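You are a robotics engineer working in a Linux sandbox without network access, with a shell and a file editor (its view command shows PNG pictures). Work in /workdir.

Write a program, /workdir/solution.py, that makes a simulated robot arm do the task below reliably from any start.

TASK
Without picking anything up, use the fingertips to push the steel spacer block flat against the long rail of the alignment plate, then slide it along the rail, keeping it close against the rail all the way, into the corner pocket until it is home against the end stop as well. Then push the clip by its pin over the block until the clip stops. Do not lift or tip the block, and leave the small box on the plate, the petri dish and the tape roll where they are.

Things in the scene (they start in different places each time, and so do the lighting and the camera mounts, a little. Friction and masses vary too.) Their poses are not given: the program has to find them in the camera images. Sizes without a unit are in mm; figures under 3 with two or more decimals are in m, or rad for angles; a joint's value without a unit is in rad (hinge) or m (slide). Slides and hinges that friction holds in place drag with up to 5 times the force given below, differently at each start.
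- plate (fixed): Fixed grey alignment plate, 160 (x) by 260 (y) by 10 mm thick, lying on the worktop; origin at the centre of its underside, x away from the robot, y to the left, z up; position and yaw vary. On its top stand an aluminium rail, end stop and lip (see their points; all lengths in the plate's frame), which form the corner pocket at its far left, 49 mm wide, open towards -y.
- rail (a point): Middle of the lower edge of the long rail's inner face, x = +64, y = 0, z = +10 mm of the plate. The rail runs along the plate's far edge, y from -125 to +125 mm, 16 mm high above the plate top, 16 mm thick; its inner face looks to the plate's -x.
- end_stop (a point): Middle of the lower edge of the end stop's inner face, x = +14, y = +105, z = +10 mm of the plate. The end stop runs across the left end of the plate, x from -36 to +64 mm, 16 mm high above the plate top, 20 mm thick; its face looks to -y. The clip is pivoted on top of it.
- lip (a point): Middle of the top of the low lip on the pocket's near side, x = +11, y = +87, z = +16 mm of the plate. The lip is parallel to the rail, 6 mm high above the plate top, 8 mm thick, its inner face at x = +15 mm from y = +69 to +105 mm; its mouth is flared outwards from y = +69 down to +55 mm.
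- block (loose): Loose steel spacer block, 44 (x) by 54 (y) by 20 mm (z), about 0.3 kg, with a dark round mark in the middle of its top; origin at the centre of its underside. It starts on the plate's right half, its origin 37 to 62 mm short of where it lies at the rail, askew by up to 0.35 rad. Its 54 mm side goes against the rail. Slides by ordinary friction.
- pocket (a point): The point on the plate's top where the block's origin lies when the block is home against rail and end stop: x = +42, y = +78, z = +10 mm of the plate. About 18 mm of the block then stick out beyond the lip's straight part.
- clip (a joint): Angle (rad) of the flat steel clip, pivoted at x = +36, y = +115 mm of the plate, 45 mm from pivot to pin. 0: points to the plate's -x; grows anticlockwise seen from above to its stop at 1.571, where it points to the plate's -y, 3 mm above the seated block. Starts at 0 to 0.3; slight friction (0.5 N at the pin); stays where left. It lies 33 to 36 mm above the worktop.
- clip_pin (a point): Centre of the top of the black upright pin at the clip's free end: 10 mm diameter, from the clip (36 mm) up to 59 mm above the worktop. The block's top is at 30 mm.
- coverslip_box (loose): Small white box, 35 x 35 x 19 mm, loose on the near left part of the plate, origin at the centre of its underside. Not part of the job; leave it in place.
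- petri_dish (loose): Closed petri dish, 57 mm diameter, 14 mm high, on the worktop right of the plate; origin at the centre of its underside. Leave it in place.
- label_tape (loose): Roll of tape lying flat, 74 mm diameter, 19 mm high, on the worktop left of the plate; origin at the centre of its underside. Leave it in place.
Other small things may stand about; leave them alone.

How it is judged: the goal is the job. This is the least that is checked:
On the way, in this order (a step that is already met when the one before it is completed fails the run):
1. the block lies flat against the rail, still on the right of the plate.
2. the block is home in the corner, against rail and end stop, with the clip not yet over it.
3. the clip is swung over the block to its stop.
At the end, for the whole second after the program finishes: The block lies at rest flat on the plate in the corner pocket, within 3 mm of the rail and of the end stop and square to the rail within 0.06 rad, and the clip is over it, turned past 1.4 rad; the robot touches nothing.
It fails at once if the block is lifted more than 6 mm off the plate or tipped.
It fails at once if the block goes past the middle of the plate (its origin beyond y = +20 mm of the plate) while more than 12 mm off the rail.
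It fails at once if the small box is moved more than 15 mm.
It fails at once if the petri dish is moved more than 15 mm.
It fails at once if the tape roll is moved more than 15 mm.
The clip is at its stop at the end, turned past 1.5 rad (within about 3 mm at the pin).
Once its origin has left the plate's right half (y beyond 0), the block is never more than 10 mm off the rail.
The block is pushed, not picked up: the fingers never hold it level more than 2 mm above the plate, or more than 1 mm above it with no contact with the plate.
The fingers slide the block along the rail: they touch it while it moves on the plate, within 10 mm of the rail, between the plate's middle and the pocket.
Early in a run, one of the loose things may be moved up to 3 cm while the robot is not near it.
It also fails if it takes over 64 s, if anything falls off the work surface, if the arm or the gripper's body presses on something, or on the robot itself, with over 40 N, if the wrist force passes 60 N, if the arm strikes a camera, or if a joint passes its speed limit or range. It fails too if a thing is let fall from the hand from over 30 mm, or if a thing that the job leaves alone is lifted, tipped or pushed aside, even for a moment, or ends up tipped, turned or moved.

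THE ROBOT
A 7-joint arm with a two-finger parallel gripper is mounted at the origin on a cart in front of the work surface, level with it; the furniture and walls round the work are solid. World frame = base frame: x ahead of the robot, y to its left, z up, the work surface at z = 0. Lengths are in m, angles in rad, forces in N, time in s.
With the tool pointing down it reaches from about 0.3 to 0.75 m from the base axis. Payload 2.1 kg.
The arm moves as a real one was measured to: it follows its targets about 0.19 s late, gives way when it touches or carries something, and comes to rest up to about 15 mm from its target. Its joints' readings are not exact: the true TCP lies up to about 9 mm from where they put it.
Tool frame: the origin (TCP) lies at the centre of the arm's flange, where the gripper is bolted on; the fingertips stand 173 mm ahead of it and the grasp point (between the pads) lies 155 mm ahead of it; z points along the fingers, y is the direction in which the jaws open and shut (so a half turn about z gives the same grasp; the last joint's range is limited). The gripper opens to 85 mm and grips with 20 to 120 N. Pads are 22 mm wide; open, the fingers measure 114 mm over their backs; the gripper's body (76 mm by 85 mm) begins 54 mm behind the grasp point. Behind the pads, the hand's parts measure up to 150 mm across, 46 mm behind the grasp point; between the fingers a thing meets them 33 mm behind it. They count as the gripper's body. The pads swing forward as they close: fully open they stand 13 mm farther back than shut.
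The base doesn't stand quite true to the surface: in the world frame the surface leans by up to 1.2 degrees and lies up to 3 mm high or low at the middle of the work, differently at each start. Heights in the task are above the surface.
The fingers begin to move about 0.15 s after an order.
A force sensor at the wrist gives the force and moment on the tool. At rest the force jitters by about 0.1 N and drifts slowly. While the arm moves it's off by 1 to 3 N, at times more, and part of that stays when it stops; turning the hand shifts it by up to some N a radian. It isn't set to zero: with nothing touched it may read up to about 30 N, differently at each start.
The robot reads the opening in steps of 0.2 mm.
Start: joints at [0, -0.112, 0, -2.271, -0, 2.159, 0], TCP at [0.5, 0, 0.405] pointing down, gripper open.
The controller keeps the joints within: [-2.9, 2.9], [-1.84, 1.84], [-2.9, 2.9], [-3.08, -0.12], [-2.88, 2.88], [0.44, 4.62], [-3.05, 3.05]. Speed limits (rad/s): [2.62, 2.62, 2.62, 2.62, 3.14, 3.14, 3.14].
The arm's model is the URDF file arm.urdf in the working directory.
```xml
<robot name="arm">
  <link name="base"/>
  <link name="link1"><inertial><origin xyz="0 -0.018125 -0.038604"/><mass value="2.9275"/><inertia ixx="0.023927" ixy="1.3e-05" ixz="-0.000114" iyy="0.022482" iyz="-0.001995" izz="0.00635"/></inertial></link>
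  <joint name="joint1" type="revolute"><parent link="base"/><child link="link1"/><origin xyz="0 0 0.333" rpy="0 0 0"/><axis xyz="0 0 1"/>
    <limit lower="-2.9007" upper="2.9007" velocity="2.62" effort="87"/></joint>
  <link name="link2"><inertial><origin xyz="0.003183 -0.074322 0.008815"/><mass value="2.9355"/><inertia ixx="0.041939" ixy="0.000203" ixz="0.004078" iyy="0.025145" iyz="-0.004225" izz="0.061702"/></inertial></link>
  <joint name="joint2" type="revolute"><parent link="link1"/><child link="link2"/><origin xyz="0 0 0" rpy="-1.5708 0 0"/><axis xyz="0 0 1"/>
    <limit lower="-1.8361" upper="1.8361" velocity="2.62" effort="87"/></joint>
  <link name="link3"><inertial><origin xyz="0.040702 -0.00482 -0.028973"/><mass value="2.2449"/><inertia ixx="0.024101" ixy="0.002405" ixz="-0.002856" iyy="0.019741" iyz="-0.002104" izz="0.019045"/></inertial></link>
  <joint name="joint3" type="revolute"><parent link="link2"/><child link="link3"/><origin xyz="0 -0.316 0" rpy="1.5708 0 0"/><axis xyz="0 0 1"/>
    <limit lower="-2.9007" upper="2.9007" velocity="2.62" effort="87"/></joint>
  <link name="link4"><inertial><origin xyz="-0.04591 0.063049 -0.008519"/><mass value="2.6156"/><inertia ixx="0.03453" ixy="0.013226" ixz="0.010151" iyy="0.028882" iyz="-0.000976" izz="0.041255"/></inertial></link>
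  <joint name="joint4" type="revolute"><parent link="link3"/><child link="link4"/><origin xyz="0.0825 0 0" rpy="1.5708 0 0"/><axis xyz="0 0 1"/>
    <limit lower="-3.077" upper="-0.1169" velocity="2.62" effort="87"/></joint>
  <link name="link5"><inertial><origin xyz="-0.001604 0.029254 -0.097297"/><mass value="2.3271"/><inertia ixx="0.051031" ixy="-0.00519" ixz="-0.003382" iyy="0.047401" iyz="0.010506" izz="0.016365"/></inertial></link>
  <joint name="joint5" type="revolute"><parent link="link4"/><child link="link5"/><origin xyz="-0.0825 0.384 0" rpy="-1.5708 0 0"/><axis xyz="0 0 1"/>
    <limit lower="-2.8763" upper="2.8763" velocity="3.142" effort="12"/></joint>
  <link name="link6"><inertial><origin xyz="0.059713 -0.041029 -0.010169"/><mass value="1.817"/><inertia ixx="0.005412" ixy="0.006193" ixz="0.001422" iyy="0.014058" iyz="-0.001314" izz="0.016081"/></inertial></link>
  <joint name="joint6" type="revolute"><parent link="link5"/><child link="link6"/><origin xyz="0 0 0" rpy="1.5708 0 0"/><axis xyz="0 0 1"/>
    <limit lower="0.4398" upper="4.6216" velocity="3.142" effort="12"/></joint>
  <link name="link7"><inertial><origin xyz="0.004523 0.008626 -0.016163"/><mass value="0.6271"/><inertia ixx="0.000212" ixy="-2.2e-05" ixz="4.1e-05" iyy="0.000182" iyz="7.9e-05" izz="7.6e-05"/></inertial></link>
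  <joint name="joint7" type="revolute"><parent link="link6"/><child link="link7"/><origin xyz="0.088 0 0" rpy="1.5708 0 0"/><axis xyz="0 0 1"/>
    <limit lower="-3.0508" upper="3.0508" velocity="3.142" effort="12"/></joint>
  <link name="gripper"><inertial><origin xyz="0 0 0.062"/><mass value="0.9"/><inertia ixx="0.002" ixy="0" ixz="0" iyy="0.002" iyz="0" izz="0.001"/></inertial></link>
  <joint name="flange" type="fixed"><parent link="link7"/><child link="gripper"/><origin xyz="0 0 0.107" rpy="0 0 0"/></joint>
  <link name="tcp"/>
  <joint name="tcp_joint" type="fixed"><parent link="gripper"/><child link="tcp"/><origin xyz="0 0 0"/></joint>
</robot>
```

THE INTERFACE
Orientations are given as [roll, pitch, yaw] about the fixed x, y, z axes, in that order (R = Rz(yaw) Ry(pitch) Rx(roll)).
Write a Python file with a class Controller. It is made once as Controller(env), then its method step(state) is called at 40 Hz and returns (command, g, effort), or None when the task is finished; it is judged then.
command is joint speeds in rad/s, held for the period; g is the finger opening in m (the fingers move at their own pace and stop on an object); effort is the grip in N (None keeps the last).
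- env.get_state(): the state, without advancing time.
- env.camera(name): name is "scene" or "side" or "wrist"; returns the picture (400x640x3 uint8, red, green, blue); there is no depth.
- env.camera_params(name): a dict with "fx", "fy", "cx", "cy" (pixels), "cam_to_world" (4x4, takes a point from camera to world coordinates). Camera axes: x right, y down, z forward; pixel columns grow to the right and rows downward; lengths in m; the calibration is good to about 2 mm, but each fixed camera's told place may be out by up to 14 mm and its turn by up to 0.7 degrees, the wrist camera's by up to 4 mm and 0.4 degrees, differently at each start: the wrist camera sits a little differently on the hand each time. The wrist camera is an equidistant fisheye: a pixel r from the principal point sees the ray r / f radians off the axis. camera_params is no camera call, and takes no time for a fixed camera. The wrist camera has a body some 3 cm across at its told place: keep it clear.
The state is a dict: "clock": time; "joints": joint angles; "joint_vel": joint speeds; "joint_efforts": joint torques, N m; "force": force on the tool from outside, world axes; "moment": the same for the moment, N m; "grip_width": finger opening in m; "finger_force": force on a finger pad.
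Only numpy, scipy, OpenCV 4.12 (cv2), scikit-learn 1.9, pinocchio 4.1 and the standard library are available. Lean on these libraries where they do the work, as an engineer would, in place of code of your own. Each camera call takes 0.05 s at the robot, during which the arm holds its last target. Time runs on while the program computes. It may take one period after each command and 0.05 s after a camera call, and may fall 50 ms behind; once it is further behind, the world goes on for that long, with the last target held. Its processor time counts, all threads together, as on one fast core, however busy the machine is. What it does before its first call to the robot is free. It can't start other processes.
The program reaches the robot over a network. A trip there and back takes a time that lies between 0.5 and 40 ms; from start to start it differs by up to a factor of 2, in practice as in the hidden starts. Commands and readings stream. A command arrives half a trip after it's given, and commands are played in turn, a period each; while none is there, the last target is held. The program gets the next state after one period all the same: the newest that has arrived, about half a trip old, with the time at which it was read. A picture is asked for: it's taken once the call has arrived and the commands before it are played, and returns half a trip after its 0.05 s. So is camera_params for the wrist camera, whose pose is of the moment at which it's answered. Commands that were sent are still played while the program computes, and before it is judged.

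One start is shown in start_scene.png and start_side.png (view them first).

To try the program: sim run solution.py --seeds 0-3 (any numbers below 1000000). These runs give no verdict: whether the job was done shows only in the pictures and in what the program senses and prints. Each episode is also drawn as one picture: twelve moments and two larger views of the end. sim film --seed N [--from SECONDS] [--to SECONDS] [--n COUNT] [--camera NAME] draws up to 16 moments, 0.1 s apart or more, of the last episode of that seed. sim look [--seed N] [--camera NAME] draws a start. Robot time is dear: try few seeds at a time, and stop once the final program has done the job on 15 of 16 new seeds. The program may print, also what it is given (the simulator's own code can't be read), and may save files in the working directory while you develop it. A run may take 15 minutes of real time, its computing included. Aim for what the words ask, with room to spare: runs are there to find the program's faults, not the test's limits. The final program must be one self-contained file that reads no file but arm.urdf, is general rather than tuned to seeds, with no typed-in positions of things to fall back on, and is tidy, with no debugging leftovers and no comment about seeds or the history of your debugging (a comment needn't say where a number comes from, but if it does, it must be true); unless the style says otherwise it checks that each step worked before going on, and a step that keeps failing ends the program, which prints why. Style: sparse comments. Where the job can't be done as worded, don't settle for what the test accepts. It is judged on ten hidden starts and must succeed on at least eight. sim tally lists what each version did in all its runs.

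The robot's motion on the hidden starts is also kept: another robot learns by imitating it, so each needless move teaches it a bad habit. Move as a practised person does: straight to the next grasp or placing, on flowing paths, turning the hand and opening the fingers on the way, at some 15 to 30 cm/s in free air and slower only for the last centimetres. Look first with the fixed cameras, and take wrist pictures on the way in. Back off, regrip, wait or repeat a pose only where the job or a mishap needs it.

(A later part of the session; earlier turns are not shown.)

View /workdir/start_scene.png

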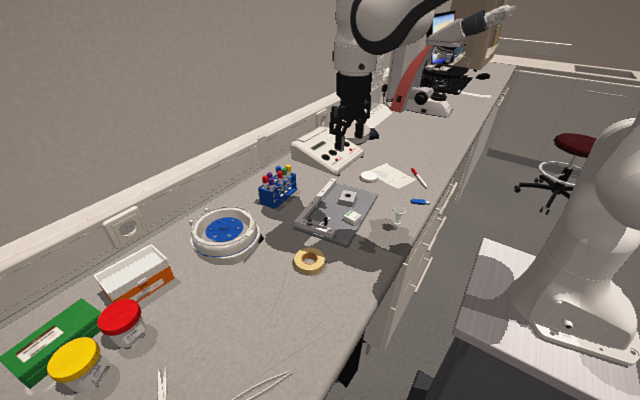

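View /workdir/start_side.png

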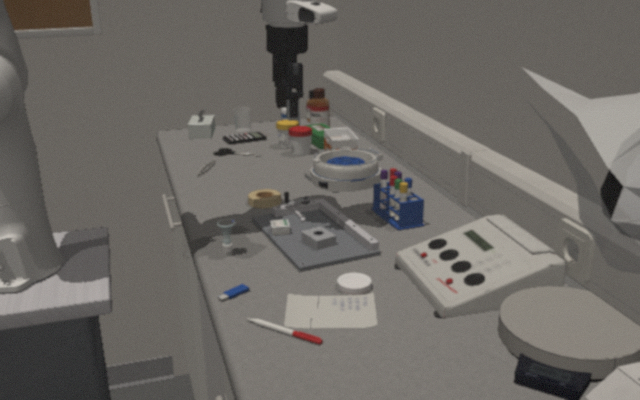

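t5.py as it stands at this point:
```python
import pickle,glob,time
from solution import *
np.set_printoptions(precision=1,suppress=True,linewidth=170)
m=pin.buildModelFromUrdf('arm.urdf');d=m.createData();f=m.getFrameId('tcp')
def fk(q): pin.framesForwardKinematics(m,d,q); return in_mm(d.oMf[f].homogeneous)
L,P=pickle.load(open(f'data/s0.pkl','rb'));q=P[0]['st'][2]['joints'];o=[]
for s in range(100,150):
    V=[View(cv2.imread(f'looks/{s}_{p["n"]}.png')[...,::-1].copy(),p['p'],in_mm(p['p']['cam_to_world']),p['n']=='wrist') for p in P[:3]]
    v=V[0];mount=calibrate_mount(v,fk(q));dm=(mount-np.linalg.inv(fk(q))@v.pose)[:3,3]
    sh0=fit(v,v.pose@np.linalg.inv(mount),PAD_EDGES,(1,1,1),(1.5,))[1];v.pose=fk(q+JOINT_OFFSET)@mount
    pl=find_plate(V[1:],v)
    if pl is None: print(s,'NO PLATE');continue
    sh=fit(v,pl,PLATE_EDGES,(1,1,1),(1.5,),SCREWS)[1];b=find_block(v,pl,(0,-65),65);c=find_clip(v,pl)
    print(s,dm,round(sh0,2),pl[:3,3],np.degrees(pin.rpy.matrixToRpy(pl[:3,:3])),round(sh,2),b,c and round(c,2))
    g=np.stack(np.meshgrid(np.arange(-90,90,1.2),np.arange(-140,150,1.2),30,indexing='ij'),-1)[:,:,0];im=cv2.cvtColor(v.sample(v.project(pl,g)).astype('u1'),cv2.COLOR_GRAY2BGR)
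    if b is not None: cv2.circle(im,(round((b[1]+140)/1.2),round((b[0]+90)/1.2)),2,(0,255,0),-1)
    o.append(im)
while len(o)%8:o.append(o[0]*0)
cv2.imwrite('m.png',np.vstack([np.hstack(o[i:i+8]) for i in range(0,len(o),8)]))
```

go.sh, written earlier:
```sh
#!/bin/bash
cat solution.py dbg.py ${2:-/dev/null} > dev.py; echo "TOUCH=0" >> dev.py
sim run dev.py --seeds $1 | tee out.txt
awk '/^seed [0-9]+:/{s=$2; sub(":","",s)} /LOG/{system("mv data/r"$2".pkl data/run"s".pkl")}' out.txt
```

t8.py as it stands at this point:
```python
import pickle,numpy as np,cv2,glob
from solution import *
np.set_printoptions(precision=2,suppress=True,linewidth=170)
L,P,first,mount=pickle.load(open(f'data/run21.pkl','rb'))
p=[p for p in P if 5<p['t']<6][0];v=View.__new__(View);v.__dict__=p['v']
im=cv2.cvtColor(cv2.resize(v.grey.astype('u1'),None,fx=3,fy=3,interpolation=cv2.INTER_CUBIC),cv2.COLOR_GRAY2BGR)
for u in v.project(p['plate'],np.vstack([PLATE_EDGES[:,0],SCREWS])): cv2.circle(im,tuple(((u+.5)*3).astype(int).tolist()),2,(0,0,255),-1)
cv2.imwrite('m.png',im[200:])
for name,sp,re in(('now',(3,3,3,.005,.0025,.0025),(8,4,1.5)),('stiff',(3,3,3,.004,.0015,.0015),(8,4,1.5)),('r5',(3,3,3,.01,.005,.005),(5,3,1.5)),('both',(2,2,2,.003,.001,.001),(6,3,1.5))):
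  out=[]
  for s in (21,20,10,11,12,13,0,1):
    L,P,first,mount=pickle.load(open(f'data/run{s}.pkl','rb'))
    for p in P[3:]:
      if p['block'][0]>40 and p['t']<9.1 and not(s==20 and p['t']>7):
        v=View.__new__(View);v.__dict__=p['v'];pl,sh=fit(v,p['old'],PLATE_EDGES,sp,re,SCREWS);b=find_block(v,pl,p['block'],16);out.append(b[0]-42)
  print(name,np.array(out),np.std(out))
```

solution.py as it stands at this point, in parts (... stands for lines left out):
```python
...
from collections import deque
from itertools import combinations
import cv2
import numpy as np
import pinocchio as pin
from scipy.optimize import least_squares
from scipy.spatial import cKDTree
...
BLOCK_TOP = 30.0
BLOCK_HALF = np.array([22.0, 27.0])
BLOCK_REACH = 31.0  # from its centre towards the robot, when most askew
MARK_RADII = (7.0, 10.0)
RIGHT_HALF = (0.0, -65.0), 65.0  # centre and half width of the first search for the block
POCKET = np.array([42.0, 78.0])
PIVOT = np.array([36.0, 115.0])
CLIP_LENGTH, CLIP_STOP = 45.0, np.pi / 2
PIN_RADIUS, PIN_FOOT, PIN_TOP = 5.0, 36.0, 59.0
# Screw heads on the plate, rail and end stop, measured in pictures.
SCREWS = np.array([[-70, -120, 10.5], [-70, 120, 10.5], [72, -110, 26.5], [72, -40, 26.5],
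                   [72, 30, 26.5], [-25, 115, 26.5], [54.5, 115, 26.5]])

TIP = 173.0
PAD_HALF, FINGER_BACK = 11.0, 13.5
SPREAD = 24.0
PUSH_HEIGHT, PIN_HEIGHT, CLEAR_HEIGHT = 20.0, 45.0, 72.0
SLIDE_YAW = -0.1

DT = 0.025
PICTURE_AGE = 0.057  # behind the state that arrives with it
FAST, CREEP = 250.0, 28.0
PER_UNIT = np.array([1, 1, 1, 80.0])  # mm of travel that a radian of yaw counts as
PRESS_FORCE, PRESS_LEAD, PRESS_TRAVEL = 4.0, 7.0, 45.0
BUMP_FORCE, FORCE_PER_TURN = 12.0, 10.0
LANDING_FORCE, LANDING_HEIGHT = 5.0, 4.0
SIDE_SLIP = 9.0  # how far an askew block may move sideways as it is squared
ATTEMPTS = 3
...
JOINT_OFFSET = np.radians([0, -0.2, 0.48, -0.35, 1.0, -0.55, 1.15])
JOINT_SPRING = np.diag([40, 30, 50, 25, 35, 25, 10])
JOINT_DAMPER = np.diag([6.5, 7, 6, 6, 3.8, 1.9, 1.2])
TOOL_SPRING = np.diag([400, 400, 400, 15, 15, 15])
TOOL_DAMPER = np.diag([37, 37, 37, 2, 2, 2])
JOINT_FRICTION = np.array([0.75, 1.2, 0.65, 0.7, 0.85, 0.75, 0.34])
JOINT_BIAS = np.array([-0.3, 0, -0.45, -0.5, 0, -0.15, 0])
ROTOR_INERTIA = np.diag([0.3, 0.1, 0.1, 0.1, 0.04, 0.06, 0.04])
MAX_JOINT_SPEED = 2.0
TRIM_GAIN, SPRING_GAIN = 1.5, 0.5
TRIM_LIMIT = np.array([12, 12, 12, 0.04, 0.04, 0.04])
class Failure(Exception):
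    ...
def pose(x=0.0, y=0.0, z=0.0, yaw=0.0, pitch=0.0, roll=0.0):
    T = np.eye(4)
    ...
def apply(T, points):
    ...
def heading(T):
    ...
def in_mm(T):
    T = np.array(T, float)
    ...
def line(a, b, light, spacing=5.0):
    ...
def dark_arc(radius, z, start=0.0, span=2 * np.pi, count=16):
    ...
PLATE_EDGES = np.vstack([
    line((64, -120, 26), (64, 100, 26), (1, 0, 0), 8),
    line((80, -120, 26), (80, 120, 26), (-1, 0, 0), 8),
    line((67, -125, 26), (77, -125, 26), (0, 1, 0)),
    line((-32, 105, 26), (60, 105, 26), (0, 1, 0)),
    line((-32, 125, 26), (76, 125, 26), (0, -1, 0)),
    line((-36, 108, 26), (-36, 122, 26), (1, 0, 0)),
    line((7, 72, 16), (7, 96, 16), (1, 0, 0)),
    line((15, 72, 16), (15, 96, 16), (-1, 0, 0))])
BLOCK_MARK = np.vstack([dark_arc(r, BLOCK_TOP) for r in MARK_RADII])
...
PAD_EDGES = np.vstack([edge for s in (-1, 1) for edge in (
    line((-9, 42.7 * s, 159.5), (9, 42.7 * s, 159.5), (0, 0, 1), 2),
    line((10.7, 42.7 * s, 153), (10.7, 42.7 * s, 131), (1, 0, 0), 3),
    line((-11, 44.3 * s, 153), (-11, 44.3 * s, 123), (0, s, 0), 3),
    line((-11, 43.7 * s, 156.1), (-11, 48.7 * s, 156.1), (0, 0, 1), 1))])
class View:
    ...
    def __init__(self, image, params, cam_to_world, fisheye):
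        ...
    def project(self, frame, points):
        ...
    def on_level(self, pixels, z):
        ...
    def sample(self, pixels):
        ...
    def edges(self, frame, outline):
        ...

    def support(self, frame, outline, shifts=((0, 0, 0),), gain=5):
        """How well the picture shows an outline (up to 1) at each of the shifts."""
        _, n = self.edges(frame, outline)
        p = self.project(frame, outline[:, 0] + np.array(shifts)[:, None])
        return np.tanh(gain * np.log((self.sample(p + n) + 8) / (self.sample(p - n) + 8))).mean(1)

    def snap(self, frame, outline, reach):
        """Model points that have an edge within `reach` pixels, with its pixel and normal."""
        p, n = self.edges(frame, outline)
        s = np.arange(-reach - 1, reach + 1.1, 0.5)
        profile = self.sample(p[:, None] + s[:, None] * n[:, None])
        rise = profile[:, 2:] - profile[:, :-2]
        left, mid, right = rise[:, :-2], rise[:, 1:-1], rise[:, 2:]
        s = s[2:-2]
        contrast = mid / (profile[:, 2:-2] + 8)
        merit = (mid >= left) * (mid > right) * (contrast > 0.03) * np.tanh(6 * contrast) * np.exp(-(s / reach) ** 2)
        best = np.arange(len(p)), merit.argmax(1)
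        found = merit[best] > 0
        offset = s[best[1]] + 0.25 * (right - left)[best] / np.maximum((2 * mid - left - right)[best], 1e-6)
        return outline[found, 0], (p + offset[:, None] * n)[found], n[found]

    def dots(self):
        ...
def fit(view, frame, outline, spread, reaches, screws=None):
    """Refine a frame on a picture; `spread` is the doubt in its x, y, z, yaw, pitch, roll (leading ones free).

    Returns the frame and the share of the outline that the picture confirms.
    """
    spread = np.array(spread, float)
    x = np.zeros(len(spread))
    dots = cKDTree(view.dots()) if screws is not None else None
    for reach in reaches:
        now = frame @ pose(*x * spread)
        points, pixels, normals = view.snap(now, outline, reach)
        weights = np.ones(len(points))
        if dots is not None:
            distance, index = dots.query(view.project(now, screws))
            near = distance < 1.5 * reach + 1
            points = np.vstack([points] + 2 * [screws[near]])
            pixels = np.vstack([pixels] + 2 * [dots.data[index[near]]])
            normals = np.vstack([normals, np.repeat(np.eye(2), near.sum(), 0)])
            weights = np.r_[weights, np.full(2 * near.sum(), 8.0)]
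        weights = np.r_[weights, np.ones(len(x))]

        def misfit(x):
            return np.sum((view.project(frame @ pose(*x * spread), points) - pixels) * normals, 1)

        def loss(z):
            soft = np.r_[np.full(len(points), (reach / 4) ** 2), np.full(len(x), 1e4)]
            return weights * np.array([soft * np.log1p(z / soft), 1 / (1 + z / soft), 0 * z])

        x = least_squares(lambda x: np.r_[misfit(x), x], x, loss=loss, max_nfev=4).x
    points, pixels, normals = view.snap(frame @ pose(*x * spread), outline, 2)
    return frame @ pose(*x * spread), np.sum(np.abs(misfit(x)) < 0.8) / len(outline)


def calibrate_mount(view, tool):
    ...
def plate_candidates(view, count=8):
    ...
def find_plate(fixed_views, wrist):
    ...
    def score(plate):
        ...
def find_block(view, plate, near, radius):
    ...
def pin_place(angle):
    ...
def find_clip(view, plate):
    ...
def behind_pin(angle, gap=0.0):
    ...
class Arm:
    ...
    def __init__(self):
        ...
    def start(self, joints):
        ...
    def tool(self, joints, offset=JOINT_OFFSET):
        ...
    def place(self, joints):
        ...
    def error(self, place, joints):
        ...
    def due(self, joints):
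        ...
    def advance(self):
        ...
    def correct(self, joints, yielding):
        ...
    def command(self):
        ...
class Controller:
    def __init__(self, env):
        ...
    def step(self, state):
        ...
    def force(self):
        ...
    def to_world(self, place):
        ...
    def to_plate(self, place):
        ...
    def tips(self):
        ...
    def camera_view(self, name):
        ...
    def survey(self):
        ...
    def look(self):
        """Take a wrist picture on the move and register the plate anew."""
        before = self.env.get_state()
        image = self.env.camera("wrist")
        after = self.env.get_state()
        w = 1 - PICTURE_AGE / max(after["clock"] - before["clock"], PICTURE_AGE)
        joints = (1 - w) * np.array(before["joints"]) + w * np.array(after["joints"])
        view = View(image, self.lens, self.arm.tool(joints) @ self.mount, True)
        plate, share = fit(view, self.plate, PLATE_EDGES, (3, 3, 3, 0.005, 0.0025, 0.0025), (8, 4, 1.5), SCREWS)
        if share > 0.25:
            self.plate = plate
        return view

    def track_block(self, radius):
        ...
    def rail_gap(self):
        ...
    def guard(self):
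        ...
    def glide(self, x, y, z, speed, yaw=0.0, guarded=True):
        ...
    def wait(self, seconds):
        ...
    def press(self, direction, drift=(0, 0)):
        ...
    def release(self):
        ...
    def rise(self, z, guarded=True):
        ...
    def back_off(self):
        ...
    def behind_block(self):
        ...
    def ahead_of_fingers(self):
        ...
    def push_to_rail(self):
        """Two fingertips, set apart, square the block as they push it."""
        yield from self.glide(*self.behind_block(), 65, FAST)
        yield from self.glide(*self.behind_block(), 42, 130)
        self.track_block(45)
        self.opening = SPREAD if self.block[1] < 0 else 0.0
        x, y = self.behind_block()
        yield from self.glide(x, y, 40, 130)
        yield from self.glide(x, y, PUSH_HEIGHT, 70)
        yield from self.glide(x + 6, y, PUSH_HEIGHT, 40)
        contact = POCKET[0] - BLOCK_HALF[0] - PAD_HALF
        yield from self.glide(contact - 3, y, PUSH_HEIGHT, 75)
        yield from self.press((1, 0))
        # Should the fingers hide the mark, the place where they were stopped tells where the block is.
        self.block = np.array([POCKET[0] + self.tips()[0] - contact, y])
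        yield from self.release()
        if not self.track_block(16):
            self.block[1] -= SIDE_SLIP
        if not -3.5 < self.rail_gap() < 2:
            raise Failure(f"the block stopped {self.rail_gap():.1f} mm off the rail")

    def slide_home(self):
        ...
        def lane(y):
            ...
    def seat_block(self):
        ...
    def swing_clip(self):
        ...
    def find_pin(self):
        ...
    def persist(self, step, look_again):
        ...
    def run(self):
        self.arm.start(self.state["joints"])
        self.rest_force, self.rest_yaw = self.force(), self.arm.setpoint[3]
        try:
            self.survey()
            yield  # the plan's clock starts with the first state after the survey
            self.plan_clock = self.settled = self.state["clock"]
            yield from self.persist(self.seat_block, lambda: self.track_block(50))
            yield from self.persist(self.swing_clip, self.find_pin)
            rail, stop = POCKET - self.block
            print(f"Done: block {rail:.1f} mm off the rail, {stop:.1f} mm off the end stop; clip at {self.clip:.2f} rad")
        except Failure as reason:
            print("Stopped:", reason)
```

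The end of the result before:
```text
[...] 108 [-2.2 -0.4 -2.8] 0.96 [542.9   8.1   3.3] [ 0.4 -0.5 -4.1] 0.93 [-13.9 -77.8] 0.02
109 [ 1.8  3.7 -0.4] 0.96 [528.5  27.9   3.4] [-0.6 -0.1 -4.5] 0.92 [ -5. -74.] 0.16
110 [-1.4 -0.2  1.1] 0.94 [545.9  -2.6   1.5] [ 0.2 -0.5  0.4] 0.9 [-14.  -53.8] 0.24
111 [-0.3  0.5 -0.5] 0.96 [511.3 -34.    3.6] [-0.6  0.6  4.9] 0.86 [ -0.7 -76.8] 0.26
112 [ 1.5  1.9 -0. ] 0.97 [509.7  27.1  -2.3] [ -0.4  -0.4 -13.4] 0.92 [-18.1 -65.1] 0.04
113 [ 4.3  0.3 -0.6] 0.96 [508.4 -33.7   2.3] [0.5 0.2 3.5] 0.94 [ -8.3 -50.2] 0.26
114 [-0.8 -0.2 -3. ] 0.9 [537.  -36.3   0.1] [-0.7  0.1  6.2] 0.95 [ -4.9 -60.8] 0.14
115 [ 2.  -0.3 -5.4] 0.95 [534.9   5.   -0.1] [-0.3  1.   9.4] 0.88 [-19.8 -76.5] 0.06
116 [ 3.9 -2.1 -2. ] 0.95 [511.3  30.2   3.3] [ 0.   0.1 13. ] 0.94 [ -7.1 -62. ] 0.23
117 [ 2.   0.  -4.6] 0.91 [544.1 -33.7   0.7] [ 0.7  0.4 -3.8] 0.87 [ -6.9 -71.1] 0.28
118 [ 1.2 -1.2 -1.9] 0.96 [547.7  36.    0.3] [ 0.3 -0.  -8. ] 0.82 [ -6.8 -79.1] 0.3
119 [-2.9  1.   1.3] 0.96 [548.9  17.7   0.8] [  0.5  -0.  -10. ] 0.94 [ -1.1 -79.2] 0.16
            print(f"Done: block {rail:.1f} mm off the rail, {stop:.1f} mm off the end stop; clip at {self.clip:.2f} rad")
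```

```bash
cd /workdir; cat > t9.py <<'E'
import pickle,numpy as np
from solution import *
np.set_printoptions(precision=2,suppress=True,linewidth=170)
L,P,first,mount=pickle.load(open(f'data/run21.pkl','rb'))
for p in P[3:]: T=np.linalg.inv(first)@p['plate'];print(p['t'],T[:3,3],np.degrees(pin.rpy.matrixToRpy(T[:3,:3])))
p=[p for p in P if 5<p['t']<6][0];v=View.__new__(View);v.__dict__=p['v'];d=cKDTree(v.dots())
def show(T): u=v.project(T,SCREWS);print((d.data[d.query(u)[1]]-u).ravel())
show(p['old']);show(first)
for re in((8,),(8,4),(8,4,1.5)): show(fit(v,p['old'],PLATE_EDGES,(3,3,3,.005,.0025,.0025),re,SCREWS)[0])
E
python3 t9.py
```

```text
1.1583 [ 0.31 -0.18 -0.01] [-0.01  0.17 -0.03]
2.9667 [ 0.24 -0.41  0.34] [ 0.02  0.11 -0.01]
3.325 [-1.07 -0.2  -1.7 ] [-0.05  0.17 -0.01]
5.4167 [ 0.22  0.61 -0.94] [ 0.33  0.07 -0.09]
6.9083 [0.62 0.11 0.6 ] [ 0.03  0.1  -0.07]
9.0 [ 0.63 -0.25  0.14] [-0.03  0.05 -0.01]
12.3333 [ 0.56 -0.78  0.25] [-0.02  0.07 -0.02]
[-1.9   2.26  1.76  2.23  2.77  0.87  0.84  1.85  0.98 -1.37  1.87  2.91  1.43  3.13]
[-1.4   0.01  0.18  0.32  2.73 -2.26  0.33 -1.32  0.11 -4.29  0.36  0.6   0.31  0.66]
[-3.   -0.22 -0.27  0.16  1.21 -0.34 -0.25  0.5   0.25 -2.85  0.39  0.55  0.69  1.42]
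[-3.64 -0.02 -0.17 -0.27  1.38 -0.57 -0.26  0.07  0.1  -3.4   0.35  0.22  0.5   0.85]
[-3.77  0.99 -0.18 -0.48  1.84 -0.61 -0.14 -0.05  0.11 -3.55  0.35  0.1   0.59  0.67]
```

```bash
cd /workdir; python3 - <<'E'
s=open('solution.py').read()
def rep(a,b):
    global s
    assert s.count(a)==1,(a,s.count(a))
    s=s.replace(a,b)
rep("def snap(self, frame, outline, reach):\n        \"\"\"Model points that have an edge within `reach` pixels, with its pixel and normal.\"\"\"",
    "def snap(self, frame, outline, reach, floor):\n        \"\"\"Model points with an edge within `reach` pixels and nothing darker than `floor`; its pixel and normal.\"\"\"")
rep("found = merit[best] > 0","found = (merit[best] > 0) & (profile.min(1) >= floor)")
rep("    dots = cKDTree(view.dots()) if screws is not None else None\n","    dots, floor = (None, 0) if screws is None else (cKDTree(view.dots()), GRIPPER_GREY)\n")
rep("view.snap(now, outline, reach)","view.snap(now, outline, reach, floor)")
rep("view.snap(frame @ pose(*x * spread), outline, 2)","view.snap(frame @ pose(*x * spread), outline, 2, floor)")
rep("SPREAD = 24.0","SPREAD = 24.0\nGRIPPER_GREY = 33")
rep('''        weights = np.ones(len(points))
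''','''        weights, soft = np.ones(len(points)), np.full(len(points), (reach / 4) ** 2)
''')
rep('''8.0)]
        weights = np.r_[weights, np.ones(len(x))]
''','''8.0)]
            soft = np.r_[soft, np.full(2 * near.sum(), (reach / 2) ** 2)]
        weights, soft = np.r_[weights, np.ones(len(x))], np.r_[soft, np.full(len(x), 1e4)]
''')
rep("            soft = np.r_[np.full(len(points), (reach / 4) ** 2), np.full(len(x), 1e4)]\n","")
rep('''print(f"Done: block {rail:.1f} mm off the rail, {stop:.1f} mm off the end stop; clip at {self.clip:.2f} rad")''','''print(f"Done: block {rail:.1f} mm off the rail, {stop:.1f} mm off the stop; clip at {self.clip:.2f} rad")''')
open('solution.py','w').write(s)
E
sed -i "s/out.append(b\[0\]-42)/out.append(b[0]-42);name=='now' and print(round(sh,2),end=' ')/" t8.py; python3 t8.py; python3 t9.py | tail -3; python3 t5.py > t5b.txt; grep -i no t5b.txt; diff <(cut -c1-200 t5.txt) t5b.txt | grep '^>' | head -12; awk 'length>120' solution.py
```

```text
0.38 0.54 0.63 0.46 0.49 0.48 0.49 0.69 0.46 0.6 0.5 0.48 0.6 0.6 0.42 0.55 0.68 0.48 0.59 0.6 0.48 0.57 0.7 now [ 1.6  -0.23  0.32  0.06  0.34 -0.08  0.33  0.43 -0.14 -0.07  0.27  0.2   0.31  0.29  0.11 -0.2   0.39  0.03  0.32  0.4   0.15  0.26  0.48] 0.3552379648880826
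stiff [ 1.24 -0.18  0.3   0.19  0.37 -0.06  0.32  0.43 -0.   -0.09  0.31  0.26  0.31  0.28  0.19 -0.26  0.41 -0.01  0.29  0.39  0.17  0.26  0.5 ] 0.2914444852086251
r5 [ 1.88 -0.27  0.33 -0.01  0.29 -0.06  0.35  0.43 -0.32 -0.04  0.35  0.15  0.3   0.29  0.   -0.06  0.37  0.23  0.32  0.39  0.13  0.27  0.49] 0.408495351799785
both [ 1.1  -0.13  0.29  0.28  0.39 -0.05  0.32  0.44  0.03 -0.1   0.36  0.3   0.32  0.29  0.27 -0.28  0.41  0.02  0.25  0.4   0.17  0.25  0.5 ] 0.2679168466351603
[-1.96 -0.46 -0.42  0.25  1.74 -0.94  0.1  -0.07  0.37 -3.31  0.22  0.45  0.61  1.15]
[-2.43 -0.25 -0.35  0.07  1.8  -0.9   0.09 -0.17  0.28 -3.51  0.21  0.34  0.49  0.9 ]
[-3.14  0.05 -0.21 -0.24  1.74 -0.85 -0.04 -0.21  0.18 -3.65  0.29  0.18  0.48  0.7 ]
> 101 [-0.7 -0.   0.6] 1.0 [547.9 -16.2  -0.4] [-0.6 -0.8  2.9] 0.86 [-12.8 -52.2] 0.16
> 102 [ 2.1 -0.8 -4.2] 0.95 [512.1   4.6  -1.2] [ 0.5  0.  -5.4] 0.91 [ -2.8 -66.1] 0.28
> 103 [-0.7  1.8 -0.7] 0.97 [519.9 -28.5  -1.9] [-0.2 -0.3 10.6] 0.97 [  1.3 -77. ] 0.05
> 104 [-1.  -1.2  0.4] 1.0 [542.3  14.4   0.1] [  0.3   0.8 -10.5] 0.93 [-10.6 -57.4] 0.17
> 105 [ 1.7  3.1 -0.2] 0.97 [533.4  40.1   3.3] [-0.1  0.6  0.6] 0.9 [ -9.8 -73.8] 0.22
> 106 [1.1 0.3 0. ] 0.87 [549.1 -46.2   0.2] [-0.1 -0.4 -1. ] 0.9 [  4.2 -76.2] 0.02
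> 107 [ 0.7  0.7 -2.6] 0.97 [533.4  -6.7   0.8] [-0.6  0.8  7.1] 0.85 [ -7.7 -78.1] 0.08
> 108 [-2.2 -0.4 -2.8] 0.96 [542.9   8.1   3.3] [ 0.4 -0.6 -4.1] 0.93 [-13.9 -77.9] 0.02
> 110 [-1.4 -0.2  1.1] 0.94 [545.9  -2.6   1.5] [ 0.2 -0.5  0.4] 0.9 [-14.1 -53.8] 0.24
> 111 [-0.3  0.5 -0.5] 0.96 [511.3 -34.    3.6] [-0.7  0.6  4.9] 0.86 [ -0.8 -76.8] 0.26
> 113 [ 4.3  0.3 -0.6] 0.96 [508.4 -33.8   2.4] [0.5 0.2 3.5] 0.94 [ -8.3 -50.2] 0.26
> 114 [-0.8 -0.2 -3. ] 0.9 [537.  -36.3   0.1] [-0.7  0.1  6.2] 0.93 [ -5.  -60.9] 0.14
```

```bash
cd /workdir; sed -i 's/(3, 3, 3, 0.005, 0.0025, 0.0025), (8, 4, 1.5)/(3, 3, 3, 0.004, 0.0015, 0.0015), (8, 4, 1.5)/; s/if not -3.5 < self.rail_gap() < 2:/if not -3.5 < self.rail_gap() < 2.5:/' solution.py; sim run solution.py --seeds 300-307
```

```text
seed 300: ran (12.08 s, 0.33 s of it while the program computed)
  peaks (forces smoothed over 0.04 s; joint_speed as a share of its limit): {'wrist_N': 7.7, 'joint_speed': 0.41}
  printed:
    Done: block -0.3 mm off the rail, -0.0 mm off the stop; clip at 1.56 rad
seed 301: ran (13.98 s, 0.29 s of it while the program computed)
  peaks (forces smoothed over 0.04 s; joint_speed as a share of its limit): {'wrist_N': 6.85, 'joint_speed': 0.47}
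  printed:
    swing_clip, attempt 1: the clip's pin is not in sight
    swing_clip, attempt 2: the clip's pin is not in sight
    swing_clip, attempt 3: the clip's pin is not in sight
    Stopped: swing_clip failed 3 times
seed 302: ran (12.3 s, 0.26 s of it while the program computed)
  peaks (forces smoothed over 0.04 s; joint_speed as a share of its limit): {'wrist_N': 7.68, 'joint_speed': 0.45}
  printed:
    Done: block -0.5 mm off the rail, 0.0 mm off the stop; clip at 1.58 rad
seed 303: ran (12.48 s, 0.28 s of it while the program computed)
  peaks (forces smoothed over 0.04 s; joint_speed as a share of its limit): {'wrist_N': 7.3, 'joint_speed': 0.41}
  printed:
    Done: block -0.3 mm off the rail, 0.1 mm off the stop; clip at 1.56 rad
seed 304: ran (12.06 s, 0.17 s of it while the program computed)
  peaks (forces smoothed over 0.04 s; joint_speed as a share of its limit): {'wrist_N': 7.95, 'joint_speed': 0.4}
  printed:
    Done: block -0.3 mm off the rail, 0.1 mm off the stop; clip at 1.56 rad
seed 305: ran (12.06 s, 0.19 s of it while the program computed)
  peaks (forces smoothed over 0.04 s; joint_speed as a share of its limit): {'wrist_N': 7.7, 'joint_speed': 0.46}
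  printed:
    Done: block -0.6 mm off the rail, 0.0 mm off the stop; clip at 1.58 rad
seed 306: ran (11.85 s, 0.31 s of it while the program computed)
  peaks (forces smoothed over 0.04 s; joint_speed as a share of its limit): {'wrist_N': 7.36, 'joint_speed': 0.41}
  printed:
    Done: block -0.4 mm off the rail, 0.2 mm off the stop; clip at 1.56 rad
seed 307: ran (12.37 s, 0.28 s of it while the program computed)
  peaks (forces smoothed over 0.04 s; joint_speed as a share of its limit): {'wrist_N': 6.93, 'joint_speed': 0.44}
  printed:
    Done: block -0.5 mm off the rail, 0.0 mm off the stop; clip at 1.56 rad
seed 300 drawn, picture: /workdir/pics/film_27_300.png
seed 301 drawn, picture: /workdir/pics/film_27_301.png
seed 302 drawn, picture: /workdir/pics/film_27_302.png
seed 303 drawn, picture: /workdir/pics/film_27_303.png
seed 304 drawn, picture: /workdir/pics/film_27_304.png
seed 305 drawn, picture: /workdir/pics/film_27_305.png
seed 306 drawn, picture: /workdir/pics/film_27_306.png
seed 307 drawn, picture: /workdir/pics/film_27_307.png
8 run
```

```bash
cd /workdir; ./go.sh 301; cat > t10.py <<'E'
import pickle,numpy as np,cv2,sys
from solution import *
o=[]
for s in sys.argv[1:]:
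  L,P,first,mount=pickle.load(open(f'data/run{s}.pkl','rb'))
  for p in [p for p in P[3:] if p['tips'][3]>1.2][:2]:
    v=View.__new__(View);v.__dict__=p['v'];print(s,p['t'],p['tips'].round(1),find_clip(v,p['plate']))
    im=cv2.cvtColor(cv2.resize((255*(v.grey/255)**.7).astype('u1'),None,fx=4,fy=4,interpolation=cv2.INTER_CUBIC),cv2.COLOR_GRAY2BGR)
    for u in v.project(p['plate']@pose(36,70),np.vstack([dark_arc(5,59,count=8),dark_arc(5,36,count=8)])[:,0]): cv2.circle(im,tuple(((u+.5)*4).astype(int).tolist()),1,(0,0,255),-1)
    o.append(im[190*4:300*4,250*4:370*4])
while len(o)%4:o.append(o[0]*0)
cv2.imwrite('m.png',np.vstack([np.hstack(o[i:i+4]) for i in range(0,len(o),4)]))
E
python3 t10.py 301 21 20 10 11 12 13 0 1
```

View /workdir/m.png

```text
seed 301: ran (13.98 s, 0.24 s of it while the program computed)
  peaks (forces smoothed over 0.04 s; joint_speed as a share of its limit): {'wrist_N': 6.85, 'joint_speed': 0.47}
  printed:
    swing_clip, attempt 1: the clip's pin is not in sight
    swing_clip, attempt 2: the clip's pin is not in sight
    swing_clip, attempt 3: the clip's pin is not in sight
    Stopped: swing_clip failed 3 times
    LOG 3527289688 [-0.88 -1.15 -1.7 ]
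seed 301 drawn, picture: /workdir/pics/film_28_301.png
1 run
301 10.4417 [14.5 72.  87.3  1.5] None
301 11.225 [ 15.3  71.8 105.5   1.5] None
21 12.3333 [15.2 71.9 83.8  1.5] 1.5799999999999998
20 16.15 [-4.9 70.6 83.7  1.5] 1.3549999999999998
20 17.0333 [ -4.   70.5 103.4   1.5] 1.3549999999999998
10 11.1667 [14.7 72.9 85.1  1.5] 1.565
11 10.6583 [14.  72.8 85.7  1.5] 1.565
12 10.6917 [13.5 71.9 86.5  1.5] 1.565
13 10.9667 [15.2 72.8 86.8  1.5] 1.565
0 10.4417 [13.6 73.8 86.7  1.5] 1.565
1 10.6917 [14.5 72.4 85.9  1.5] 1.565
```

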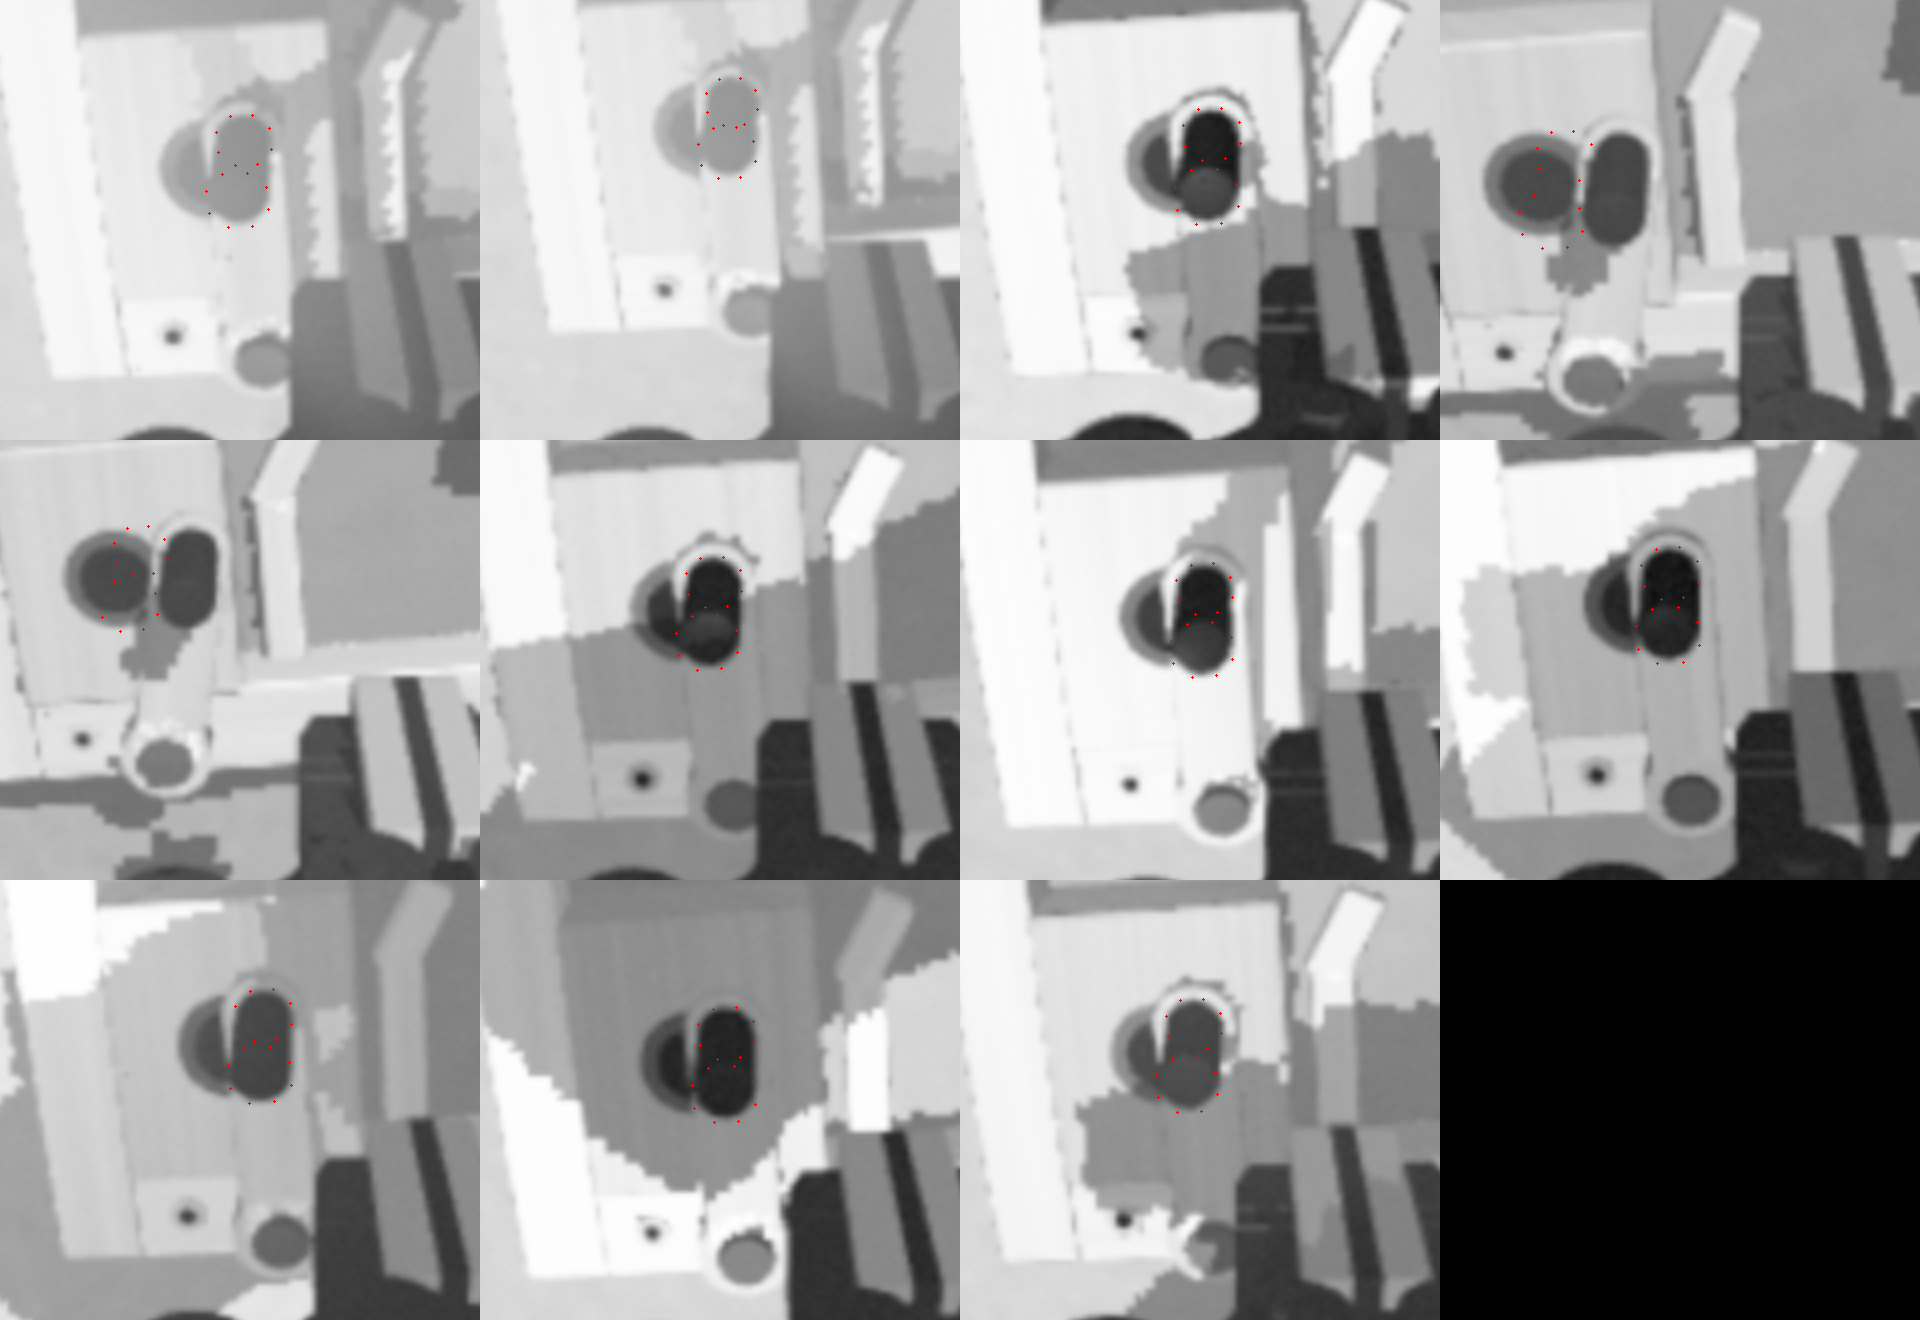

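```bash
cd /workdir; cat > t11.py <<'E'
import pickle,sys
import solution
from solution import *
np.set_printoptions(precision=2,suppress=True,linewidth=170)
m=pin.buildModelFromUrdf('arm.urdf');d=m.createData();f=m.getFrameId('tcp')
def fk(q): pin.framesForwardKinematics(m,d,q); return in_mm(d.oMf[f].homogeneous)
rng=np.random.default_rng(0);Y,X=np.mgrid[:400,:640]
def glare(g,u,a=.6): 
    w=a*np.exp(-((X-u[0])**2+(Y-u[1])**2)/2/55**2);return (g*(1-w)+235*w).astype('f4')
def scores(view,plate,gain):
    eye = (np.linalg.inv(plate) @ view.pose)[:2, 3]
    outline = np.vstack([dark_arc(5, 59, -np.pi / 2, np.pi, 8), dark_arc(5, 36, np.pi / 2, np.pi, 8)]+ [line((0, s * 5, 36), (0, s * 5, 59), (0, s, 0), 4) for s in (-1, 1)])
    A=np.arange(-0.1, CLIP_STOP + 0.15, 0.015)
    S=np.array([view.support(plate @ pose(*p, 0, np.arctan2(*(p-eye)[::-1])), outline, gain=gain)[0] for p in map(pin_place,A)]);k=S.argmax()
    return A[k],S[k],S[abs(A-A[k])>.2].max()
L,P=pickle.load(open(f'data/s0.pkl','rb'));q=P[0]['st'][2]['joints'];cases=[];bad=0
for s in range(100,150):
    V=[View(cv2.imread(f'looks/{s}_{p["n"]}.png')[...,::-1].copy(),p['p'],in_mm(p['p']['cam_to_world']),p['n']=='wrist') for p in P[:3]]
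    v=V[0];told=v.pose;mount=calibrate_mount(v,fk(q));v.pose=fk(q+JOINT_OFFSET)@mount
    pl=find_plate(V[1:],v);b=find_block(v,pl,(0,-65),65);c=scores(v,pl,1)[0];g0=v.grey;cases.append((dict(v.__dict__),pl,c))
    for tgt in((*pin_place(c),45),(*b,30),(110,-60,10)):
        v.grey=glare(g0,v.project(pl,np.array(tgt,float)));p0=v.pose;v.pose=told;m2=calibrate_mount(v,fk(q));v.pose=p0
        p2=find_plate(V[1:],v);b2=None if p2 is None else find_block(v,p2,(0,-65),65)
        if b2 is None or abs(b2-b).max()>1 or abs((p2-pl)[:3,3]).max()>2 or abs((m2-mount)[:3,3]).max()>1.2: bad+=1;print(s,tgt,b2,None if p2 is None else (p2-pl)[:3,3],(m2-mount)[:3,3])
print('bad',bad)
for s in (301,21,20,10,11,12,13,0,1):
  L,P,first,mount=pickle.load(open(f'data/run{s}.pkl','rb'))
  for p in [p for p in P[3:] if p['tips'][3]>1.2][:2]:
    v=View.__new__(View);v.__dict__=p['v'];cases.append((p['v'],p['plate'],scores(v,p['plate'],1)[0]))
  if s!=301:
   for p in P[3:]:
    if p['t']<7.9:
      v=View.__new__(View);v.__dict__=dict(p['v']);b=find_block(v,p['plate'],p['block'],16)
      if b is None: continue
      v.grey=glare(v.grey,v.project(p['plate'],np.r_[b,30]));pl,sh=fit(v,p['old'],PLATE_EDGES,(3,3,3,.004,.0015,.0015),(8,4,1.5),SCREWS);b2=find_block(v,pl,p['block'],16);print(None if b2 is None else round(abs(b2-b).max(),1),end=' ')
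print()
for gain in(1,2,4,6):
  for gl in(0,.6):
    R=[]
    for dd,pl,c in cases:
        v=View.__new__(View);v.__dict__=dict(dd);v.grey=glare(v.grey,v.project(pl,np.r_[pin_place(c),45]),gl*(v.sample(v.project(pl,np.r_[pin_place(c),45][None,None]))[0,0]<70));a,s1,s2=scores(v,pl,gain);R.append((abs(a-c),s1,s2,s1-s2))
    R=np.array(R);print(gain,gl,'err',R[:,0].max().round(3),'min',R[:,1].min().round(2),'rival',R[:,2].max().round(2),'margin',R[:,3].min().round(2))
E
python3 t11.py
```

```text
bad 0
0.1 0.1 1.5 0.1 0.1 None 0.1 0.1 0.1 0.1 0.0 1.1 0.1 0.1 0.3 0.0 0.2 0.1 0.1 0.1 0.4 0.4 0.1 0.1 0.2 0.1 0.1 0.2 0.2 0.0 0.1 
1 0 err 0.0 min 0.21 rival 0.36 margin 0.02
1 0.6 err 1.665 min 0.08 rival 0.2 margin 0.01
2 0 err 0.015 min 0.39 rival 0.48 margin 0.05
2 0.6 err 1.665 min 0.17 rival 0.37 margin 0.0
4 0 err 0.015 min 0.64 rival 0.67 margin 0.01
4 0.6 err 1.665 min 0.32 rival 0.54 margin 0.03
6 0 err 1.665 min 0.77 rival 0.77 margin 0.04
6 0.6 err 1.665 min 0.46 rival 0.63 margin 0.0
```

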